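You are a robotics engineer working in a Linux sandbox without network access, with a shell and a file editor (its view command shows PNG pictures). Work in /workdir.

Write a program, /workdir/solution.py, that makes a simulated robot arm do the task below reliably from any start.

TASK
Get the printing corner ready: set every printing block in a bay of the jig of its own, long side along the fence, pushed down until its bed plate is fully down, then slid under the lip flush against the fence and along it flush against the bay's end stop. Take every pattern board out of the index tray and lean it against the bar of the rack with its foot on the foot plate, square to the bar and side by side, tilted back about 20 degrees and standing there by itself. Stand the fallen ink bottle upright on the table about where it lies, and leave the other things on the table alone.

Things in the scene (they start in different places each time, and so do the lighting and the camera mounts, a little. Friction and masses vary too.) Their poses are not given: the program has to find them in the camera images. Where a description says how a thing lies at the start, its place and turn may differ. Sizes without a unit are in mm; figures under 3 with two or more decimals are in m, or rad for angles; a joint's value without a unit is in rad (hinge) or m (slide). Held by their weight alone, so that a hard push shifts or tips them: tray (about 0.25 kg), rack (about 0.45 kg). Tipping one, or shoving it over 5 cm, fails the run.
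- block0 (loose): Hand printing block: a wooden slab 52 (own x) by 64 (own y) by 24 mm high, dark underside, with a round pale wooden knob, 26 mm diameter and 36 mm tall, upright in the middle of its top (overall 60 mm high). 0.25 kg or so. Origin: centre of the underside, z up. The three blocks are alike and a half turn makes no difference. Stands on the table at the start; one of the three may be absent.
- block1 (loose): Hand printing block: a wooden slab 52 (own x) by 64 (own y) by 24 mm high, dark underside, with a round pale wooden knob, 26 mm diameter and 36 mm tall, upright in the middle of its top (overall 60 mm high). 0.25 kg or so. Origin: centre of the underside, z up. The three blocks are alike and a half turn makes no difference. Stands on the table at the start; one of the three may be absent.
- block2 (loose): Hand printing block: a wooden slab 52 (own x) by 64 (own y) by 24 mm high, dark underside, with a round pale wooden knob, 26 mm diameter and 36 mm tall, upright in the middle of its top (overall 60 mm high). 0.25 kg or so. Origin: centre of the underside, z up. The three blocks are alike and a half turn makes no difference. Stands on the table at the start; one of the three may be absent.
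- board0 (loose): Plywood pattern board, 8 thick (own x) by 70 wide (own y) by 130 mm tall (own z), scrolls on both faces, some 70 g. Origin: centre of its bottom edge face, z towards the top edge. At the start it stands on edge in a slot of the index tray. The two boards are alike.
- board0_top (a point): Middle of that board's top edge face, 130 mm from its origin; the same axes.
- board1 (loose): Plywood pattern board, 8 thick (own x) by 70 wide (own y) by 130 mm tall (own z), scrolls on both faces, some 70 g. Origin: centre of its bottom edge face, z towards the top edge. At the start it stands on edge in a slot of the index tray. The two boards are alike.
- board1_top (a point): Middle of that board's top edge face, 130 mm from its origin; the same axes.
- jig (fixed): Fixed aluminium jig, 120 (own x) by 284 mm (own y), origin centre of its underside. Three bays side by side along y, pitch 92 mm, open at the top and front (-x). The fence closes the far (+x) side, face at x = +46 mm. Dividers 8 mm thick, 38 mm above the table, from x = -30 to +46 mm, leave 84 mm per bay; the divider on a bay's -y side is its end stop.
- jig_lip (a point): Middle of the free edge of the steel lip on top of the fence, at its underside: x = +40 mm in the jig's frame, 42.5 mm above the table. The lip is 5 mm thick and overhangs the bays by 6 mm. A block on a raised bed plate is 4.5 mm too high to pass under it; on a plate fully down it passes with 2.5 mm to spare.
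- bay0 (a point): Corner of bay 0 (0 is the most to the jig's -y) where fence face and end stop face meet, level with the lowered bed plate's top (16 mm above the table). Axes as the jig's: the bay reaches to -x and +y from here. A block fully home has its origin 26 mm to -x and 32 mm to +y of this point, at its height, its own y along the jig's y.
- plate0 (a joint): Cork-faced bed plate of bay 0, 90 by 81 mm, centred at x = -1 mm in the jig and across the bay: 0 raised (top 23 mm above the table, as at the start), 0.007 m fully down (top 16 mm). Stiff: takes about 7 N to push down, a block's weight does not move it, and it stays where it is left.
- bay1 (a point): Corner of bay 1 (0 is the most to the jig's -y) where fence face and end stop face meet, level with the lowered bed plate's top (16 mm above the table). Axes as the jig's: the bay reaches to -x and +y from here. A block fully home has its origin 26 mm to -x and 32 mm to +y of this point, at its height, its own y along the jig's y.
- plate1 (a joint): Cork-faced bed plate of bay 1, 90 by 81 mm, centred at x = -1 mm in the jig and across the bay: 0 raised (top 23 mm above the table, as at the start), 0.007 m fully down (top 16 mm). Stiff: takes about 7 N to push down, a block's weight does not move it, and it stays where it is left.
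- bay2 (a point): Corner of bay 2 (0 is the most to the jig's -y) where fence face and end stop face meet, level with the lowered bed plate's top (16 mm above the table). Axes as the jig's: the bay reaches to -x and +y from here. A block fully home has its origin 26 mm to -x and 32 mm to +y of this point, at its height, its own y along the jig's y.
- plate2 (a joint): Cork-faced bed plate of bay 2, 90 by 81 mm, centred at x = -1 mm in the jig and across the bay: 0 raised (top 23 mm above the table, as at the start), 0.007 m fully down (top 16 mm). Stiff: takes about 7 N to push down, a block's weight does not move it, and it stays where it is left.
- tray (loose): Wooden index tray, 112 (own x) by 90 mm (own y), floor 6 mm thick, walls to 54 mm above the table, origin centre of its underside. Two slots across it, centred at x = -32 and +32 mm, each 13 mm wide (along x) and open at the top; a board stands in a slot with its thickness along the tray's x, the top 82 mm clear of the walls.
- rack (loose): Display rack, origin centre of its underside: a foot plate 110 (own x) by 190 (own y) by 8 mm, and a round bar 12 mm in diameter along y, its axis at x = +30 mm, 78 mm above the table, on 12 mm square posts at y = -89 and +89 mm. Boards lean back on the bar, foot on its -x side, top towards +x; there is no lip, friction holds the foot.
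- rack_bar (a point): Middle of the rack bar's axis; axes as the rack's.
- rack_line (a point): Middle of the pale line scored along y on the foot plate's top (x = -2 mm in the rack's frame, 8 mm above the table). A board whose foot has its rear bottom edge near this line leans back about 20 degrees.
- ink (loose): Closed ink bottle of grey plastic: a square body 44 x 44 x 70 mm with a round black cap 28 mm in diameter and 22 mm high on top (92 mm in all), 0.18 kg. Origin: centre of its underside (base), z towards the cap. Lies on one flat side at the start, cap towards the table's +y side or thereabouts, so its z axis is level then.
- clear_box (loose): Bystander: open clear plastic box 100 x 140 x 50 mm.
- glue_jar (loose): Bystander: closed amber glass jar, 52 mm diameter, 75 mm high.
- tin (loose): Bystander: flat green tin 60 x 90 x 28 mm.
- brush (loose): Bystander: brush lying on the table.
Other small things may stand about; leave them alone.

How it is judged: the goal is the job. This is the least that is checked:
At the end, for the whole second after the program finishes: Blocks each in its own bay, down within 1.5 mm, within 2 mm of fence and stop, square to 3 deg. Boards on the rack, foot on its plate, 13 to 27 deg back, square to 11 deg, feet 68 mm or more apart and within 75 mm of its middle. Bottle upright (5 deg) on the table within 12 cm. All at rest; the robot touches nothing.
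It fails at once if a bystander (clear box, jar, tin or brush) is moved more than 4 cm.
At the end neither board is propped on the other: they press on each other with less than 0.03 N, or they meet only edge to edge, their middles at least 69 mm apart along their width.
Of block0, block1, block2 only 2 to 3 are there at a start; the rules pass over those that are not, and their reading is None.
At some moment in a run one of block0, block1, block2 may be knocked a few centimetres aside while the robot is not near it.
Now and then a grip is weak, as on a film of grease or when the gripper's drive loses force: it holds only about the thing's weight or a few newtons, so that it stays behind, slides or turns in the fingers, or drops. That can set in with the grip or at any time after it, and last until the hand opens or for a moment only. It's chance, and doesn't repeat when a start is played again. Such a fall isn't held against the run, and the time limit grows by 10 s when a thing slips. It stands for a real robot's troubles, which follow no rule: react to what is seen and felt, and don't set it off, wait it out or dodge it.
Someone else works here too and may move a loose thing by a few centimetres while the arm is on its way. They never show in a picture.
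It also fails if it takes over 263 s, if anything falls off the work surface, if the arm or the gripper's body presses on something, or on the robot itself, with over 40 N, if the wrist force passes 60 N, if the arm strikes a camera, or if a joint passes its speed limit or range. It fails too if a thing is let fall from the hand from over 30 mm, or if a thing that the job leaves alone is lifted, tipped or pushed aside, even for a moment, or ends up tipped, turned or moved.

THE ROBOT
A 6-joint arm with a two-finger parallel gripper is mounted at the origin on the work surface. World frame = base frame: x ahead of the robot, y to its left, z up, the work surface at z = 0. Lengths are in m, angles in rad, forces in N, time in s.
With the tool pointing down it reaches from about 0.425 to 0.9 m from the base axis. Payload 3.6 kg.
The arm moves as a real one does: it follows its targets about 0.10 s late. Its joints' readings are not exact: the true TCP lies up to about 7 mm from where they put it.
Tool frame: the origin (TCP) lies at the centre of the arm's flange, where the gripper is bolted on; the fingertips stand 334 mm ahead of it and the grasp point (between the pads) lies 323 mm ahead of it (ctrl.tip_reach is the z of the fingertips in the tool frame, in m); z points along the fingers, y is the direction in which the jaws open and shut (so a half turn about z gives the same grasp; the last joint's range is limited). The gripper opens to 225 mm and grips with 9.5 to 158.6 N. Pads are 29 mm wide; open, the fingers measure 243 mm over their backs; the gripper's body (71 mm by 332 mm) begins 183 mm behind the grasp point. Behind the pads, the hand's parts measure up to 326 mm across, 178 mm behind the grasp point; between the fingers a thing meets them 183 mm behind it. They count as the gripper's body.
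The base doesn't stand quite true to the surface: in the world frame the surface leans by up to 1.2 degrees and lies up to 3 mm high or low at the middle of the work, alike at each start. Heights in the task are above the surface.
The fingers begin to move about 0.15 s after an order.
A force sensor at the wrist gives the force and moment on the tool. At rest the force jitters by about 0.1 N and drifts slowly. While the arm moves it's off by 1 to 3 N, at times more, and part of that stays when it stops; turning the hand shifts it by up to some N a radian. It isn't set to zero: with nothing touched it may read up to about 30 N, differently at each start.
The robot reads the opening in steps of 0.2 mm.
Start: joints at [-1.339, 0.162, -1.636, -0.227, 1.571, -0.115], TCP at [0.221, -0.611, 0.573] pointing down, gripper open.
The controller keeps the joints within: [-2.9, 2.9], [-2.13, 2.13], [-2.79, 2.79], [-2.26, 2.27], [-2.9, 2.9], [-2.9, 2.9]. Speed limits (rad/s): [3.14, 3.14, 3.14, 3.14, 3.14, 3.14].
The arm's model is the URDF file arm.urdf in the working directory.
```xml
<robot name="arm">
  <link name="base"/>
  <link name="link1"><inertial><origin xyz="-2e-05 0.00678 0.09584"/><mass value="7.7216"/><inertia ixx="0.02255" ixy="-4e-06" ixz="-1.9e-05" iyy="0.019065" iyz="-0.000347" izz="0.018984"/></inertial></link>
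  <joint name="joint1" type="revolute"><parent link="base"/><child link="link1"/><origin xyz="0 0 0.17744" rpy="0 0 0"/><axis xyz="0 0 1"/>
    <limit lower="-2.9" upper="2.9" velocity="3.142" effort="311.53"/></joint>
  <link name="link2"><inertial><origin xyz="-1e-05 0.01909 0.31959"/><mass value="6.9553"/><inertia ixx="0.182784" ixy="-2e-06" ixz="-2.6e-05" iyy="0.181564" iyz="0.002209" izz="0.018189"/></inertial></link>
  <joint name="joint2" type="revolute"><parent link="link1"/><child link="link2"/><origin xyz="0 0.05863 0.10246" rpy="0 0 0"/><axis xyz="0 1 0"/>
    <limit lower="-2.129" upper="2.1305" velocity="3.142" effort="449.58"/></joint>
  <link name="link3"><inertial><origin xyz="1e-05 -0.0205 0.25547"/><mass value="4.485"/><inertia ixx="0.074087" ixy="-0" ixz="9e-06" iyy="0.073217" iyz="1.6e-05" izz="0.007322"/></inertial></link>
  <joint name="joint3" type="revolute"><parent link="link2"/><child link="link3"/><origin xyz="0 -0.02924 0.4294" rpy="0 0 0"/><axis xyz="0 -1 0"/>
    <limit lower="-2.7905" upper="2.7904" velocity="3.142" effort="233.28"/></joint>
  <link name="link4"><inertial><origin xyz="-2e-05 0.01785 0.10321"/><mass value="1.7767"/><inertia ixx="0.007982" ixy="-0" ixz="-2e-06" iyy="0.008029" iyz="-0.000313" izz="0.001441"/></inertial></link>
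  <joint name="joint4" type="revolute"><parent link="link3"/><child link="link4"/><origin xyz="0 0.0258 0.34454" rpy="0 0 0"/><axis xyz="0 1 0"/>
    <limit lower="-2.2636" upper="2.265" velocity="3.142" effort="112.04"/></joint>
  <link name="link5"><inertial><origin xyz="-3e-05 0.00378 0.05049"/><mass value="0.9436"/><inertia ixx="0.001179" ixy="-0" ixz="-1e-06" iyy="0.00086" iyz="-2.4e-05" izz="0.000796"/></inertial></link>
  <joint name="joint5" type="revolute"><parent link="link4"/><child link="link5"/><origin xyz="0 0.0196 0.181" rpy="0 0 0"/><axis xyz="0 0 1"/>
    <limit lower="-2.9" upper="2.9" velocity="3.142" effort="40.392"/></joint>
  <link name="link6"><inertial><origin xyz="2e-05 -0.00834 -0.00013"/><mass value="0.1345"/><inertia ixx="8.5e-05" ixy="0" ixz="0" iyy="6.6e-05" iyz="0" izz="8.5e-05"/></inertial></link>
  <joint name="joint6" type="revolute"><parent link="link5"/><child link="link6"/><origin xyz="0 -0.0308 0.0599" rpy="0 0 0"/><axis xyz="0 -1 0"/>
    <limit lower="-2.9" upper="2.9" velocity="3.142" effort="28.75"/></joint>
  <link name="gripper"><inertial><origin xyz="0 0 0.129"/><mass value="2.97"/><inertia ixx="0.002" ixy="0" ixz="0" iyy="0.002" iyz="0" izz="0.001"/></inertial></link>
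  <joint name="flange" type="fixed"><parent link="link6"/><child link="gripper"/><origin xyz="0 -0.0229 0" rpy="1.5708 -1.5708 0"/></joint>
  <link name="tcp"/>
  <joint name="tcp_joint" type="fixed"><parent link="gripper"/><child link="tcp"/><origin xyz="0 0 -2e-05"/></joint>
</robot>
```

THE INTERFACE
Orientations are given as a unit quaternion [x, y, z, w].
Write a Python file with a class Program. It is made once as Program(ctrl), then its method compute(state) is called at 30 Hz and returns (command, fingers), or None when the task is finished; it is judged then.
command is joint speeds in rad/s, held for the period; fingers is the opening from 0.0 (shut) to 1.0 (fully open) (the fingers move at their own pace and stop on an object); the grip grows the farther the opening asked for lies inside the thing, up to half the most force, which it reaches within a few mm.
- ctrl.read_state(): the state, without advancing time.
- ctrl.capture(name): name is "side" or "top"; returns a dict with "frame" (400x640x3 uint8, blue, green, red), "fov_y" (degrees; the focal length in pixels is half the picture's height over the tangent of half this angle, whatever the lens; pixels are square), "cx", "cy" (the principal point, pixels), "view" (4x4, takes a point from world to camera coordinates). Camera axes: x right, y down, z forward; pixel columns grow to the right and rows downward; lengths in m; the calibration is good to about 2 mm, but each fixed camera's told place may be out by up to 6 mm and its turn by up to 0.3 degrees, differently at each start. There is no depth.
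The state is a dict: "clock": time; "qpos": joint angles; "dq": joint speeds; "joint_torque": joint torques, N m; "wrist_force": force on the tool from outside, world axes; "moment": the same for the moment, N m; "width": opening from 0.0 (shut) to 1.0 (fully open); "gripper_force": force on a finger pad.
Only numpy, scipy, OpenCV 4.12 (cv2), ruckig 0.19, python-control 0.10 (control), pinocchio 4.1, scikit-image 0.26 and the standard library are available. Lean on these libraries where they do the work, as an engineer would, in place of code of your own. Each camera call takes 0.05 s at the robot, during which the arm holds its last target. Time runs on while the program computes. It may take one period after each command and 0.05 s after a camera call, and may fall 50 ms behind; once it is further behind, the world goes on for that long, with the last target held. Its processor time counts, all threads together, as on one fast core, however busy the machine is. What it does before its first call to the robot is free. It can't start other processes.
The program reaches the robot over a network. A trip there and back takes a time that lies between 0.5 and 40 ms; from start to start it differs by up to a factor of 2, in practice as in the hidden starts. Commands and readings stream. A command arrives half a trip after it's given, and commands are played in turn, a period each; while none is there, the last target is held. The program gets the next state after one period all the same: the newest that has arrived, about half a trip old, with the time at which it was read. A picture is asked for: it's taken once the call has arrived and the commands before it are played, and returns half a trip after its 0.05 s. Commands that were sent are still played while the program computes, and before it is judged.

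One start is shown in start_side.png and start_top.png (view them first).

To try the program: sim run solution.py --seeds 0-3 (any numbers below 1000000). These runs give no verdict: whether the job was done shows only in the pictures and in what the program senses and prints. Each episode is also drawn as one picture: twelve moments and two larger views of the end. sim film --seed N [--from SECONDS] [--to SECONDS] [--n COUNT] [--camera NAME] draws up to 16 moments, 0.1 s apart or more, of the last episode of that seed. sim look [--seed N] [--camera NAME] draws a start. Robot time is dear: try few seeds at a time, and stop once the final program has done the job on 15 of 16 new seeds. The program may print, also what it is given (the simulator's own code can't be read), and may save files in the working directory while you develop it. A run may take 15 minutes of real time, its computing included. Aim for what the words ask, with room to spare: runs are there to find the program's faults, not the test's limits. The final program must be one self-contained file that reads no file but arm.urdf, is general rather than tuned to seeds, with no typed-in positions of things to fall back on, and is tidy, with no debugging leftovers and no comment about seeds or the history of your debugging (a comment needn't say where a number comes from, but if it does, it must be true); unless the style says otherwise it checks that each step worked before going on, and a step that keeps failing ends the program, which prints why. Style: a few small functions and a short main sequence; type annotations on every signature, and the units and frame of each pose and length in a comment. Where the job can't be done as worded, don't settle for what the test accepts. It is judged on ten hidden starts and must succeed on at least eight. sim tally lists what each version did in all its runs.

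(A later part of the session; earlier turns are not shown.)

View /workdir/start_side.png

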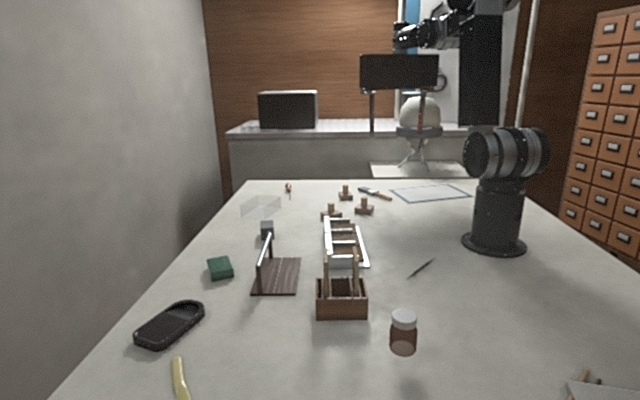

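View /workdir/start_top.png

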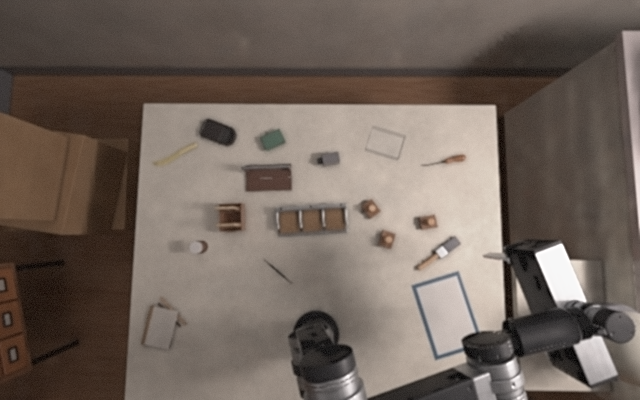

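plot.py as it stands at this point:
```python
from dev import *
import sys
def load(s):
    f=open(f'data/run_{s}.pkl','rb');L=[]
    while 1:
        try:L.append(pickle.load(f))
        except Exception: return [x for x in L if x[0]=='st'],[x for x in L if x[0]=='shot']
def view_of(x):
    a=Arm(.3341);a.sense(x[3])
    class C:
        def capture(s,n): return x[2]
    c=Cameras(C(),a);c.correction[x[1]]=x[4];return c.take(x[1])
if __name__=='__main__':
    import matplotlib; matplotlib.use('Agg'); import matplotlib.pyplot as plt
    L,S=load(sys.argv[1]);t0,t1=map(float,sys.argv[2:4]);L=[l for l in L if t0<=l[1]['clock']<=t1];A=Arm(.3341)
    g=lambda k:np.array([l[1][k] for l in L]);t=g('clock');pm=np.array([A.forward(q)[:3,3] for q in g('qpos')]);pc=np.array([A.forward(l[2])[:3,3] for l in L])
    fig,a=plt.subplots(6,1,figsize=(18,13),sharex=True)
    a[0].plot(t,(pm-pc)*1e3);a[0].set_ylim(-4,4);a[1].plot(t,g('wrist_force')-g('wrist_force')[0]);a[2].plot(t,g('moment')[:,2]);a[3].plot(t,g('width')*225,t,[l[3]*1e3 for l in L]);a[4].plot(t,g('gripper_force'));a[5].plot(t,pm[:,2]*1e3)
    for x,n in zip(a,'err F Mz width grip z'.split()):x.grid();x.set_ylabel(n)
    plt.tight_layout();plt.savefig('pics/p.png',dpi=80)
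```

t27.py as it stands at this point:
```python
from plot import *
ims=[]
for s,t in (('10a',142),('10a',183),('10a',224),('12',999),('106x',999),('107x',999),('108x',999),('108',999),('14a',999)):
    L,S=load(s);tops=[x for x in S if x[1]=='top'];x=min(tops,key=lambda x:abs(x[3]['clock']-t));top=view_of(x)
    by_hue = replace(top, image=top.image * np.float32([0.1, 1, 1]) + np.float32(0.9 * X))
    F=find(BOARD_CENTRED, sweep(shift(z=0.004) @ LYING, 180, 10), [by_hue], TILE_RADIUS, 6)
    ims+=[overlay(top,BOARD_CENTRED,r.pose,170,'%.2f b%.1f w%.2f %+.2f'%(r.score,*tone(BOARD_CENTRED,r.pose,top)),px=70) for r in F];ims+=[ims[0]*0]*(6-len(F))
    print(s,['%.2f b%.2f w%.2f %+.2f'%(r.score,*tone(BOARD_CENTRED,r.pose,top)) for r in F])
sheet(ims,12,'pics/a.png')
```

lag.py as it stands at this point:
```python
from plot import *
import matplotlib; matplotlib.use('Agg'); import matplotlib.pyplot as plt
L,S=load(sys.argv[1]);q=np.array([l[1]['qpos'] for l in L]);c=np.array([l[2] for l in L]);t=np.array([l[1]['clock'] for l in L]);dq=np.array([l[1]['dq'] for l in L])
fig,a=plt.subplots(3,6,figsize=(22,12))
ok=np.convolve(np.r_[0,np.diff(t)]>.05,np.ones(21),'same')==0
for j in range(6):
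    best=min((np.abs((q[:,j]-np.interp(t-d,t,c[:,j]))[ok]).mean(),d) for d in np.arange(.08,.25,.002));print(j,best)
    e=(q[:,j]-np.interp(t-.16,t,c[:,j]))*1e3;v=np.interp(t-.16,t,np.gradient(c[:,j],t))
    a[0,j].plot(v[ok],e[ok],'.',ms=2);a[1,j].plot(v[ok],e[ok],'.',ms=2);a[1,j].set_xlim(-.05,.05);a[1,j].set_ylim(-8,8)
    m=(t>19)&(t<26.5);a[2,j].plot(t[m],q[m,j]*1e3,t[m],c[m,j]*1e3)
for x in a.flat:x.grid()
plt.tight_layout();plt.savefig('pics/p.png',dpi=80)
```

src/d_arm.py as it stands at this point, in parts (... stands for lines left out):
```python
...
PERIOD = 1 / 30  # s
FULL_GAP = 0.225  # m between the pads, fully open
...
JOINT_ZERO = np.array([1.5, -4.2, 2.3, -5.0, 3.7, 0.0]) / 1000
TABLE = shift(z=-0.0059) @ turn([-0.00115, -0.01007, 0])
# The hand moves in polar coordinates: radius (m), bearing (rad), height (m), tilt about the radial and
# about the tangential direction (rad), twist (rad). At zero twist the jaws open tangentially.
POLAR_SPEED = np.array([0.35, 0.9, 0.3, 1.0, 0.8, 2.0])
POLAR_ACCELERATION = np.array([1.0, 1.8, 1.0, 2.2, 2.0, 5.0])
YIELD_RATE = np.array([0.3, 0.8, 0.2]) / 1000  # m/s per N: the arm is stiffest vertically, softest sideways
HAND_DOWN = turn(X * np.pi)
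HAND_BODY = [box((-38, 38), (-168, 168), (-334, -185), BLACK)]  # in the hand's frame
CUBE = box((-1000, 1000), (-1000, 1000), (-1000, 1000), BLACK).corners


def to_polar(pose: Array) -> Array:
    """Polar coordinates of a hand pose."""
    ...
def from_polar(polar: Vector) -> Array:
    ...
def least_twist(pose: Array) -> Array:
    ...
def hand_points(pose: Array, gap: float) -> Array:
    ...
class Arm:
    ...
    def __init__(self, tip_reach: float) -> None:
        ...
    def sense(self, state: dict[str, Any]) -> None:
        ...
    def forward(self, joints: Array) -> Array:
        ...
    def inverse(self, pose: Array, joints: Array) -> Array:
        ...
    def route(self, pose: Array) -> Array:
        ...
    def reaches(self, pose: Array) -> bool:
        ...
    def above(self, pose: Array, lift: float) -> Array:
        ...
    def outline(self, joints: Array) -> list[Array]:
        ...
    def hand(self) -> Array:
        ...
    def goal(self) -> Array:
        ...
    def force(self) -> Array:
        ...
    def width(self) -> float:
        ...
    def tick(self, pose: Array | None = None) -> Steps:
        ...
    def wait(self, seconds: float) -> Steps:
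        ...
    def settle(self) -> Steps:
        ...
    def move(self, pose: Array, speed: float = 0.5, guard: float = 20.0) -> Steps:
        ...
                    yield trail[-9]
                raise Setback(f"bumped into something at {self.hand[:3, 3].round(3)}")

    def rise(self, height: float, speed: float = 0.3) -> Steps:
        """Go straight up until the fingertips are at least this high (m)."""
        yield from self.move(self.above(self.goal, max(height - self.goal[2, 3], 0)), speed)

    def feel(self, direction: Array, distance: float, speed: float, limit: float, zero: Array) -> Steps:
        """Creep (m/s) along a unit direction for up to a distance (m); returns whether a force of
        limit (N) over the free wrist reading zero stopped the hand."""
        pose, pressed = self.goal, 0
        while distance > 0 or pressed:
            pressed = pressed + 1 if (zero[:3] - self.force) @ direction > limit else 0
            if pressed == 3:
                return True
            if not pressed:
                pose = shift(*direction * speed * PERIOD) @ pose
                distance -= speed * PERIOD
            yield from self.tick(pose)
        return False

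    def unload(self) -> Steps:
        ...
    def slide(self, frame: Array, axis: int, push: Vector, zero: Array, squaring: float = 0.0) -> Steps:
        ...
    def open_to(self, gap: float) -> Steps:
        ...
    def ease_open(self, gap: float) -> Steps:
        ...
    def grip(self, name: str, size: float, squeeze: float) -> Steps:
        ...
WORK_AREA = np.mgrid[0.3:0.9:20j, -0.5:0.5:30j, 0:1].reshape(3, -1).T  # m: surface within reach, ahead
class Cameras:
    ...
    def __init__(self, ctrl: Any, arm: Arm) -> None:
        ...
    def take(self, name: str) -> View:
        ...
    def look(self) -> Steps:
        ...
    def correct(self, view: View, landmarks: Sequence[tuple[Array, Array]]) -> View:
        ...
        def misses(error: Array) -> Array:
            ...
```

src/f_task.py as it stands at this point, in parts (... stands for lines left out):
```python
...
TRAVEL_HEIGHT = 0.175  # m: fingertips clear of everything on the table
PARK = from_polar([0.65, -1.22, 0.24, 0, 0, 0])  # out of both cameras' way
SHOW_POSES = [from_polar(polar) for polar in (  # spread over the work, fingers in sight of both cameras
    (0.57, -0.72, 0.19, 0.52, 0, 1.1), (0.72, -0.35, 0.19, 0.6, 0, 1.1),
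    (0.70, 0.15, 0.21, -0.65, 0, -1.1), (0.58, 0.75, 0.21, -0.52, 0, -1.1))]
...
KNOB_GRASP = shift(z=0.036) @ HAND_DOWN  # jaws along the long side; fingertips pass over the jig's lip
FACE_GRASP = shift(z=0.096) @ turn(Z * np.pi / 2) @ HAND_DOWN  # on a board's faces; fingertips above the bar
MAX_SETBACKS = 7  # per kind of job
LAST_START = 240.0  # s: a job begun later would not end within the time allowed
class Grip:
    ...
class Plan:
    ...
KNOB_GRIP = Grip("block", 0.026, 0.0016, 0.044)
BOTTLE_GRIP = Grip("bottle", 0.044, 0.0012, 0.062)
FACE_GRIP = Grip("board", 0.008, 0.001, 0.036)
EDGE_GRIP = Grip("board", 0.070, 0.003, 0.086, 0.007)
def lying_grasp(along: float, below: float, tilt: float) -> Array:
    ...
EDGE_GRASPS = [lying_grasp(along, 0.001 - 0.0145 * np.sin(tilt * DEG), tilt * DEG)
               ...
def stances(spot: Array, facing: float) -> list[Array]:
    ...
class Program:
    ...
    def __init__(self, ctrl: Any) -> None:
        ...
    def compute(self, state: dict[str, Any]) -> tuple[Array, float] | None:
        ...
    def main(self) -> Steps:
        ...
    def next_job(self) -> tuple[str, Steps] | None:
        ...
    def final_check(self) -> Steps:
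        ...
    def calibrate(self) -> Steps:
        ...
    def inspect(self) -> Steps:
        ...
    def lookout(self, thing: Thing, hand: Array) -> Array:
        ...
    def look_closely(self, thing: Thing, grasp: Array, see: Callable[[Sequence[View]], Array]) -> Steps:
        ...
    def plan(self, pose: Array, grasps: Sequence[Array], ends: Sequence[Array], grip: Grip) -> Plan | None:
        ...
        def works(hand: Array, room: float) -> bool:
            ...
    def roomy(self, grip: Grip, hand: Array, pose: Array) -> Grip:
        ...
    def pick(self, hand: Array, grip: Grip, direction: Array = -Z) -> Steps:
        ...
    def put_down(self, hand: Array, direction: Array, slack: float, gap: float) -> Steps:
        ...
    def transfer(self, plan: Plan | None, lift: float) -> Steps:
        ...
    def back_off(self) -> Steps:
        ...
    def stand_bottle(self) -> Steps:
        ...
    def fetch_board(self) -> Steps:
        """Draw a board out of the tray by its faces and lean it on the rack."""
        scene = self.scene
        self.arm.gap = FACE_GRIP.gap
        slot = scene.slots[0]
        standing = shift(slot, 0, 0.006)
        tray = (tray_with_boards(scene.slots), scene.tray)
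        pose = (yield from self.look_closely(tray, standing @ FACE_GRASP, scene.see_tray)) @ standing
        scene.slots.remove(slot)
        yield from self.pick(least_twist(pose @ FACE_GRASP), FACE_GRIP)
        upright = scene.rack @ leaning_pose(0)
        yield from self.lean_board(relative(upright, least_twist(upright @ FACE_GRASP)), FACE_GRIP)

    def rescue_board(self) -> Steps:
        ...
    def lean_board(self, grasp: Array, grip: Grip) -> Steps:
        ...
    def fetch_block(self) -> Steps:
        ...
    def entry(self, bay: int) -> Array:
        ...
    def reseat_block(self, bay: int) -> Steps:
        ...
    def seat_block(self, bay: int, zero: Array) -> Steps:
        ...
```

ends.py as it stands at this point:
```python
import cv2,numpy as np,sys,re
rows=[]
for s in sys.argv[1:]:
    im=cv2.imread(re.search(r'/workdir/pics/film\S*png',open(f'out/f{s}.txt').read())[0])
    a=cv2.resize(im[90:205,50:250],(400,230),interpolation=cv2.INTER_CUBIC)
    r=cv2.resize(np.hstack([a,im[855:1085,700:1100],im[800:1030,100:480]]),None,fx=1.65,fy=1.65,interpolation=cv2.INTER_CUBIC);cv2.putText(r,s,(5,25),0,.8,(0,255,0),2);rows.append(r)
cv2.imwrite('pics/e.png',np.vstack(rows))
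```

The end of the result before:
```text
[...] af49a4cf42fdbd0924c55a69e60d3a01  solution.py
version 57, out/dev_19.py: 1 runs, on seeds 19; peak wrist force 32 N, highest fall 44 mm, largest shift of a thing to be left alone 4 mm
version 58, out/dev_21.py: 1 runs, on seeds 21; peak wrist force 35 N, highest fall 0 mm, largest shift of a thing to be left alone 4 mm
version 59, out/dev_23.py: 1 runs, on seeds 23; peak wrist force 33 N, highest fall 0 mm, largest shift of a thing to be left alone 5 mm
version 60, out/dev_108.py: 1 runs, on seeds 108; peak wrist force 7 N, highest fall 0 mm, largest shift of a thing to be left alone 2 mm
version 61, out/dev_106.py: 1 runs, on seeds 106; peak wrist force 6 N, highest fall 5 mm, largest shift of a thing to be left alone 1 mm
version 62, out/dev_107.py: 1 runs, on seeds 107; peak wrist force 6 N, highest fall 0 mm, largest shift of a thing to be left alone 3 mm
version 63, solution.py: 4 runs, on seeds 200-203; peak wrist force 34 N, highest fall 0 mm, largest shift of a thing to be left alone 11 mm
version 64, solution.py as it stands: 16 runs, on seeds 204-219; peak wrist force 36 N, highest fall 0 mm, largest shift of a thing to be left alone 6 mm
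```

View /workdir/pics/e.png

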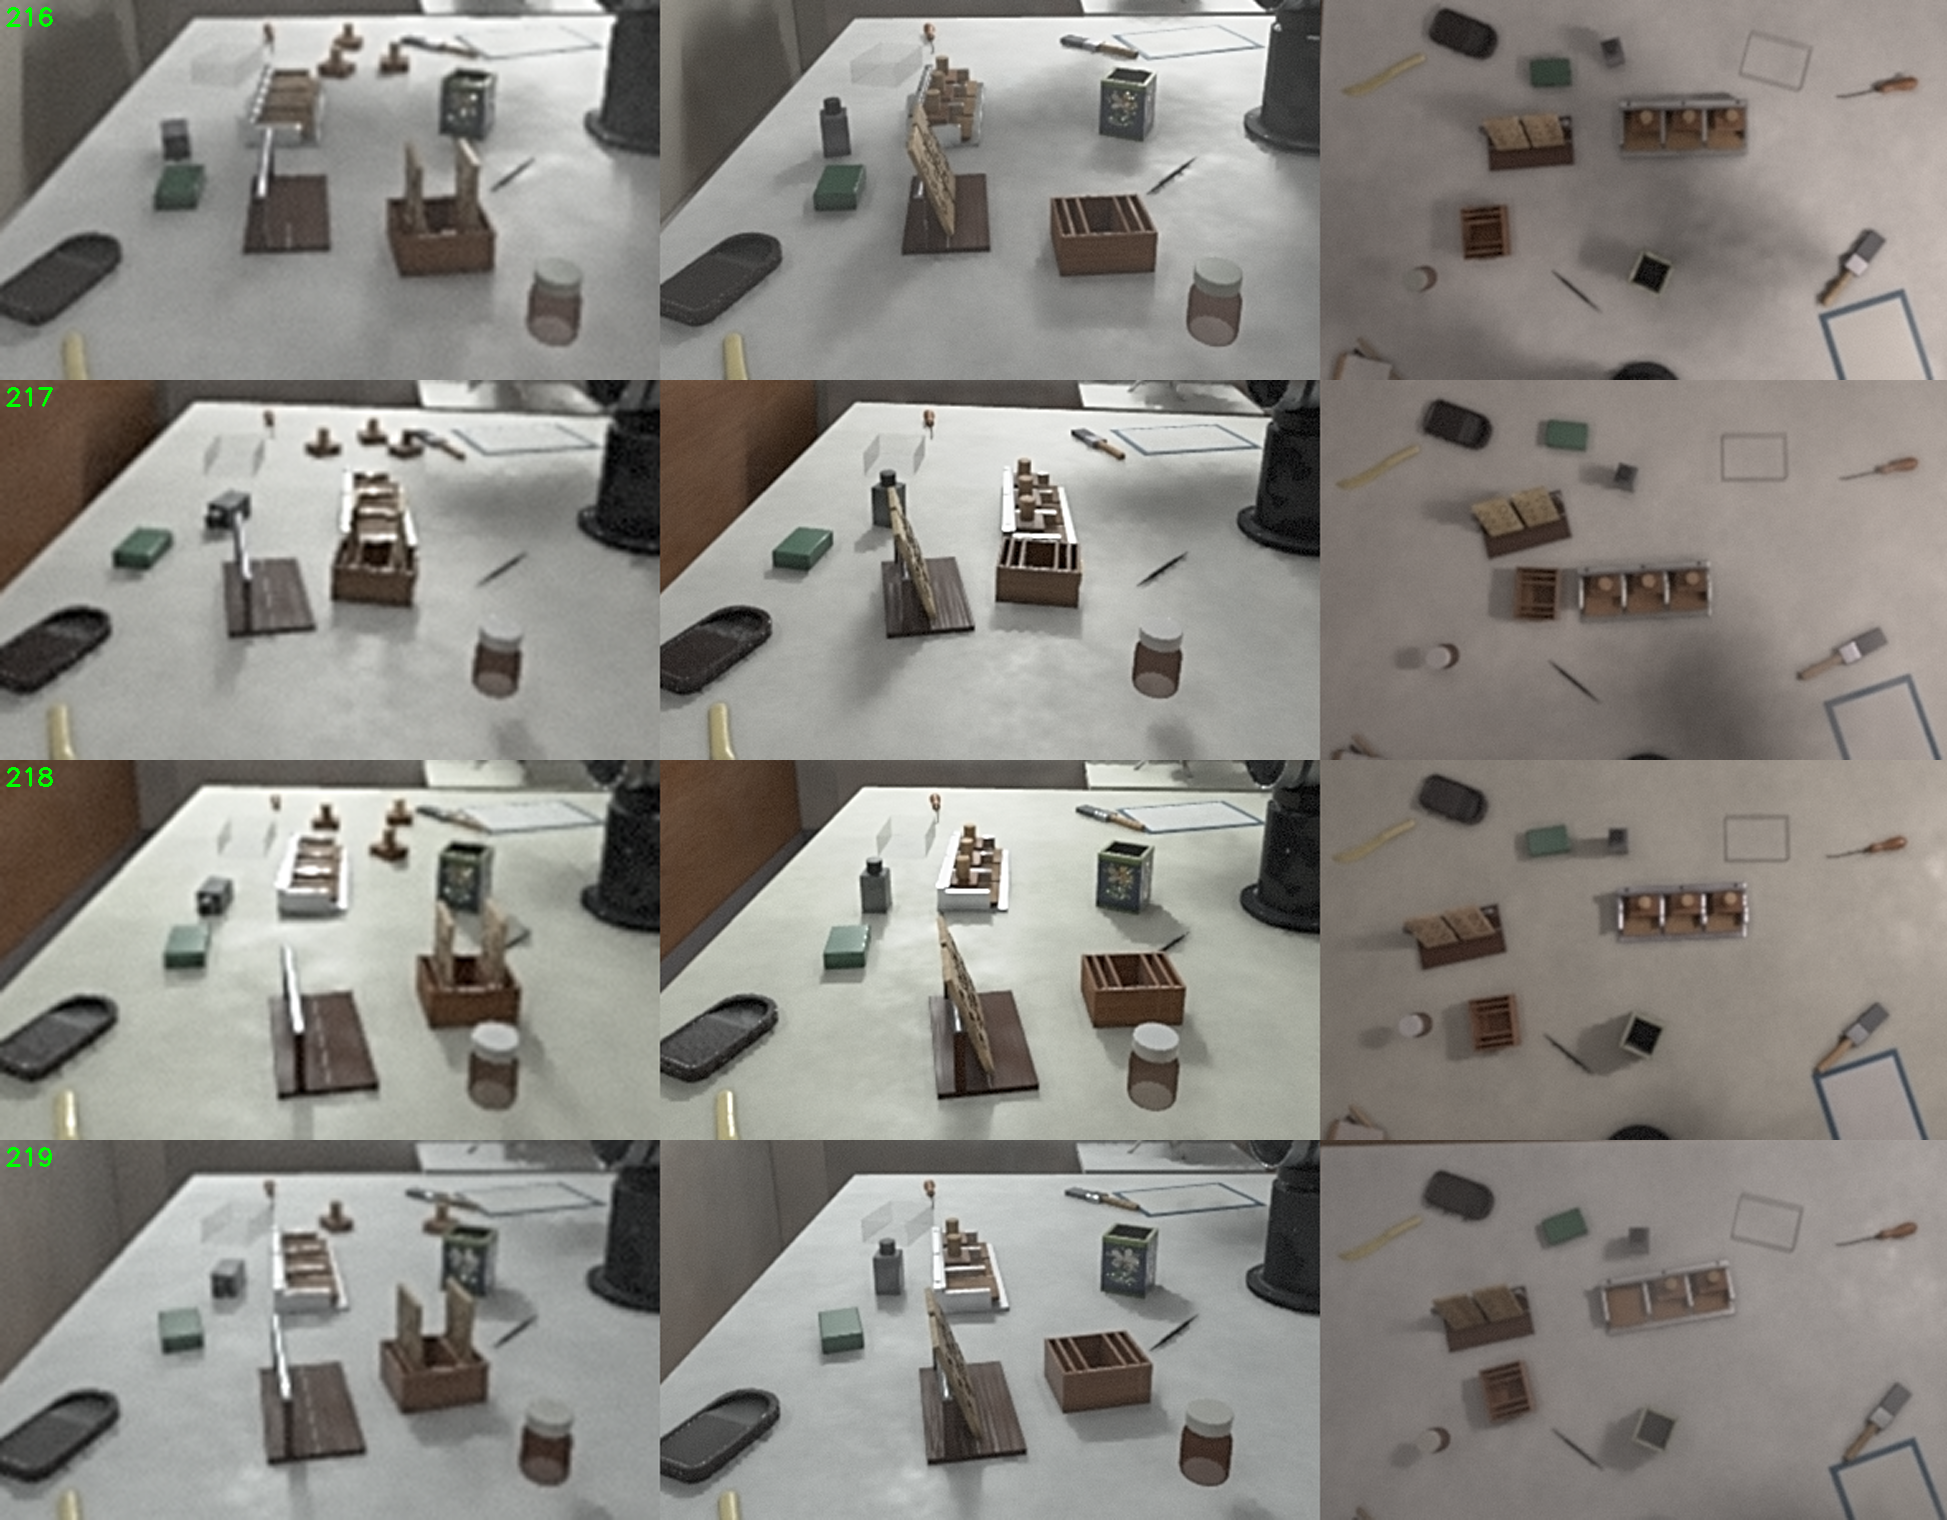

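```bash
cd /workdir && sim tally | sed 's/largest shift of a thing to be left alone/shift/; s/peak wrist force/F/' | cut -c1-200; cat > t32.py <<'E'
from plot import *
ims=[]
for s in sys.argv[1:]:
    L,S=load(s)
    for n,k,(a,b,c,d) in (('top',0,(100,300,130,480)),('side',1,(170,370,130,480))):
        f0,f1=(S[i][2]['frame'].astype('f')[a:b,c:d] for i in (k,k-2))
        f1*=f0.mean((0,1))/f1.mean((0,1))
        ims.append(cv2.resize(np.uint8(np.clip(128+3*(f1-f0),0,255)),None,fx=2.7,fy=2.7))
sheet(ims,2,'pics/a.png')
E
python t32.py 21 23 17
```

View /workdir/pics/a.png

```text
versions 1-52: 78 runs
version 53, out/dev_15.py: 1 runs, on seeds 15; F 36 N, highest fall 0 mm, shift 4 mm
version 54, out/dev_18.py: 1 runs, on seeds 18; F 33 N, highest fall 0 mm, shift 4 mm
version 55, out/dev_16.py: 1 runs, on seeds 16; F 35 N, highest fall 0 mm, shift 3 mm
version 56, out/dev_17.py: 1 runs, on seeds 17; F 33 N, highest fall 8 mm, shift 1 mm
version 57, out/dev_19.py: 1 runs, on seeds 19; F 32 N, highest fall 44 mm, shift 4 mm
version 58, out/dev_21.py: 1 runs, on seeds 21; F 35 N, highest fall 0 mm, shift 4 mm
version 59, out/dev_23.py: 1 runs, on seeds 23; F 33 N, highest fall 0 mm, shift 5 mm
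version 60, out/dev_108.py: 1 runs, on seeds 108; F 7 N, highest fall 0 mm, shift 2 mm
version 61, out/dev_106.py: 1 runs, on seeds 106; F 6 N, highest fall 5 mm, shift 1 mm
version 62, out/dev_107.py: 1 runs, on seeds 107; F 6 N, highest fall 0 mm, shift 3 mm
version 63, solution.py: 4 runs, on seeds 200-203; F 34 N, highest fall 0 mm, shift 11 mm
version 64, solution.py as it stands: 16 runs, on seeds 204-219; F 36 N, highest fall 0 mm, shift 6 mm
```

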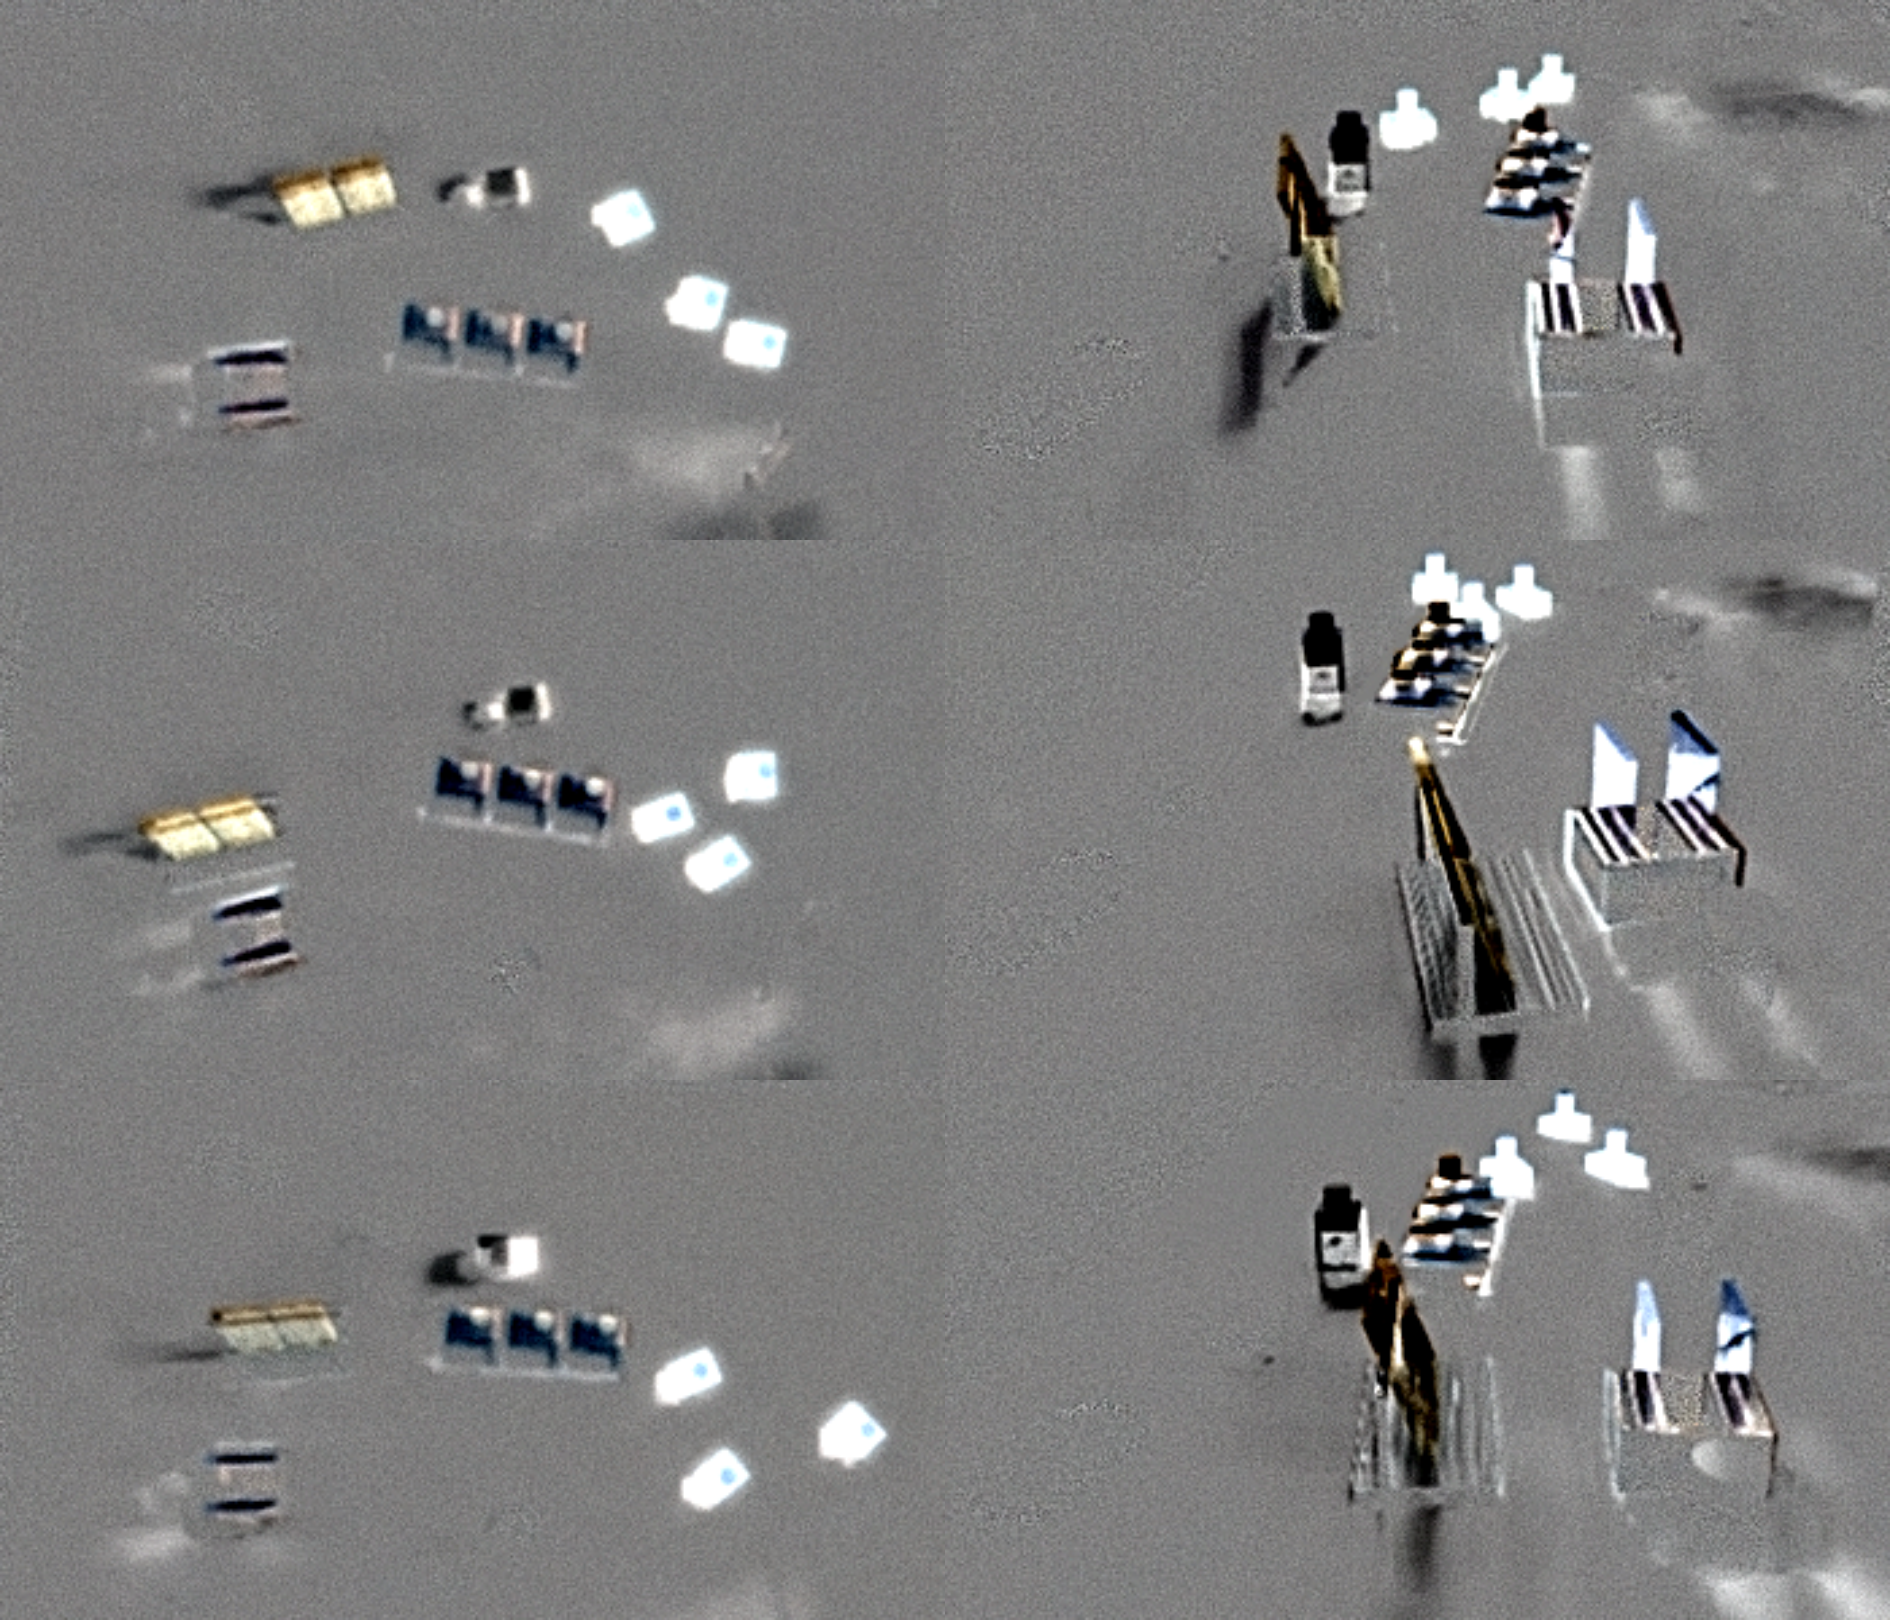

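```bash
cd /workdir && cp solution.py out/v64.py && cat > lift.py <<'E'
from plot import *
import matplotlib; matplotlib.use('Agg'); import matplotlib.pyplot as plt
A=Arm(.3341);n=len(sys.argv)-1
fig,a=plt.subplots(4,n,figsize=(6*n,13),sharex='col',squeeze=False)
for k,s in enumerate(sys.argv[1:]):
    L,S=load(s);gap=np.array([l[3] for l in L]);i=np.where((abs(gap[1:]-.007)<1e-5)&(gap[:-1]>.03))[0][-1]
    h0=A.forward(L[i][1]['qpos']);L=L[i-80:i+70];g=lambda k:np.array([l[1][k] for l in L]);t=g('clock');q=g('qpos');T=np.array([l[2] for l in L])
    R=turn(-Z*heading(h0[:3,3]));P=np.array([(R@(A.forward(x)-h0)@shift(z=.09))[:3,3] for x in q])*1e3
    a[0,k].plot(t[4:],(T[:-4]-q[4:])[:,1:4]*1e3);a[0,k].set_ylim(-14,14);a[1,k].plot(t,g('dq')[:,1:4]);a[2,k].plot(t,P);a[2,k].set_ylim(-10,10);a[3,k].plot(t,g('wrist_force')-g('wrist_force')[78]);a[0,k].set_title('%s r=%.2f'%(s,np.hypot(*h0[:2,3])))
    for x in a[:,k]:x.grid()
plt.tight_layout();plt.savefig('pics/p.png',dpi=80)
E
python lift.py 21 23 17
```

View /workdir/pics/p.png

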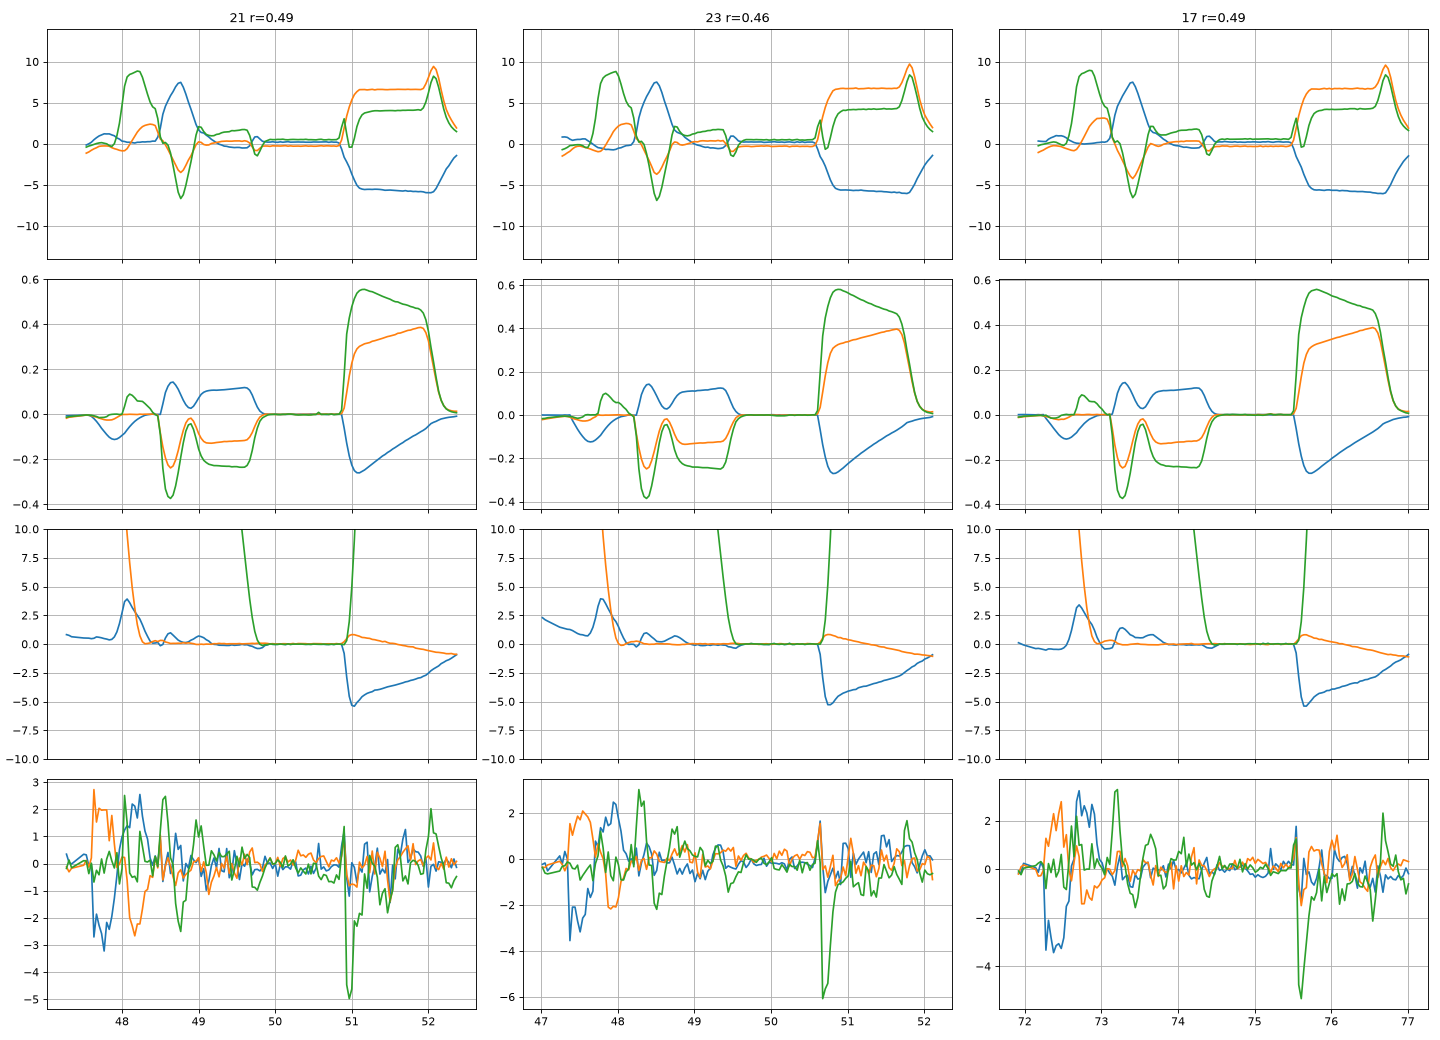

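```bash
cd /workdir && python - <<'E'
p='src/d_arm.py'; s=open(p).read()
s=s.replace('''    def feel(self''','''    def take_up_slack(self) -> Steps:
        """After coming down, wind the joints through their dead band, so that a lift starts without a side kick."""
        upwards = self.inverse(shift(z=0.03) @ self.goal, self.target) - self.target
        yield from np.linspace(self.target, self.target + np.clip(upwards, -DEAD_BAND, DEAD_BAND), 8)

    def feel(self''')
s=s.replace('''HAND_DOWN = turn''','''DEAD_BAND = 0.0075  # rad by which a joint's target must reverse before the joint follows
HAND_DOWN = turn''')
open(p,'w').write(s)
p='src/f_task.py'; s=open(p).read()
s=s.replace('''FACE_GRASP), FACE_GRIP)
        upright''','''FACE_GRASP), FACE_GRIP)
        yield from self.arm.take_up_slack()
        upright''')
open(p,'w').write(s)
import cv2,numpy as np,re
R=[]
for s in range(200,204):
    im=cv2.imread(re.search(r'/workdir/pics/film\S*png',open(f'out/f{s}.txt').read())[0]).astype('f')
    a,b=im[85:225,20:280],im[535:675,920:1180];b*=a.mean()/b.mean()
    R.append(cv2.resize(np.uint8(np.clip(np.hstack([b,128+3*(b-a)]),0,255)),None,fx=3,fy=3))
cv2.imwrite('pics/a.png',np.vstack(R))
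E
```

View /workdir/pics/a.png

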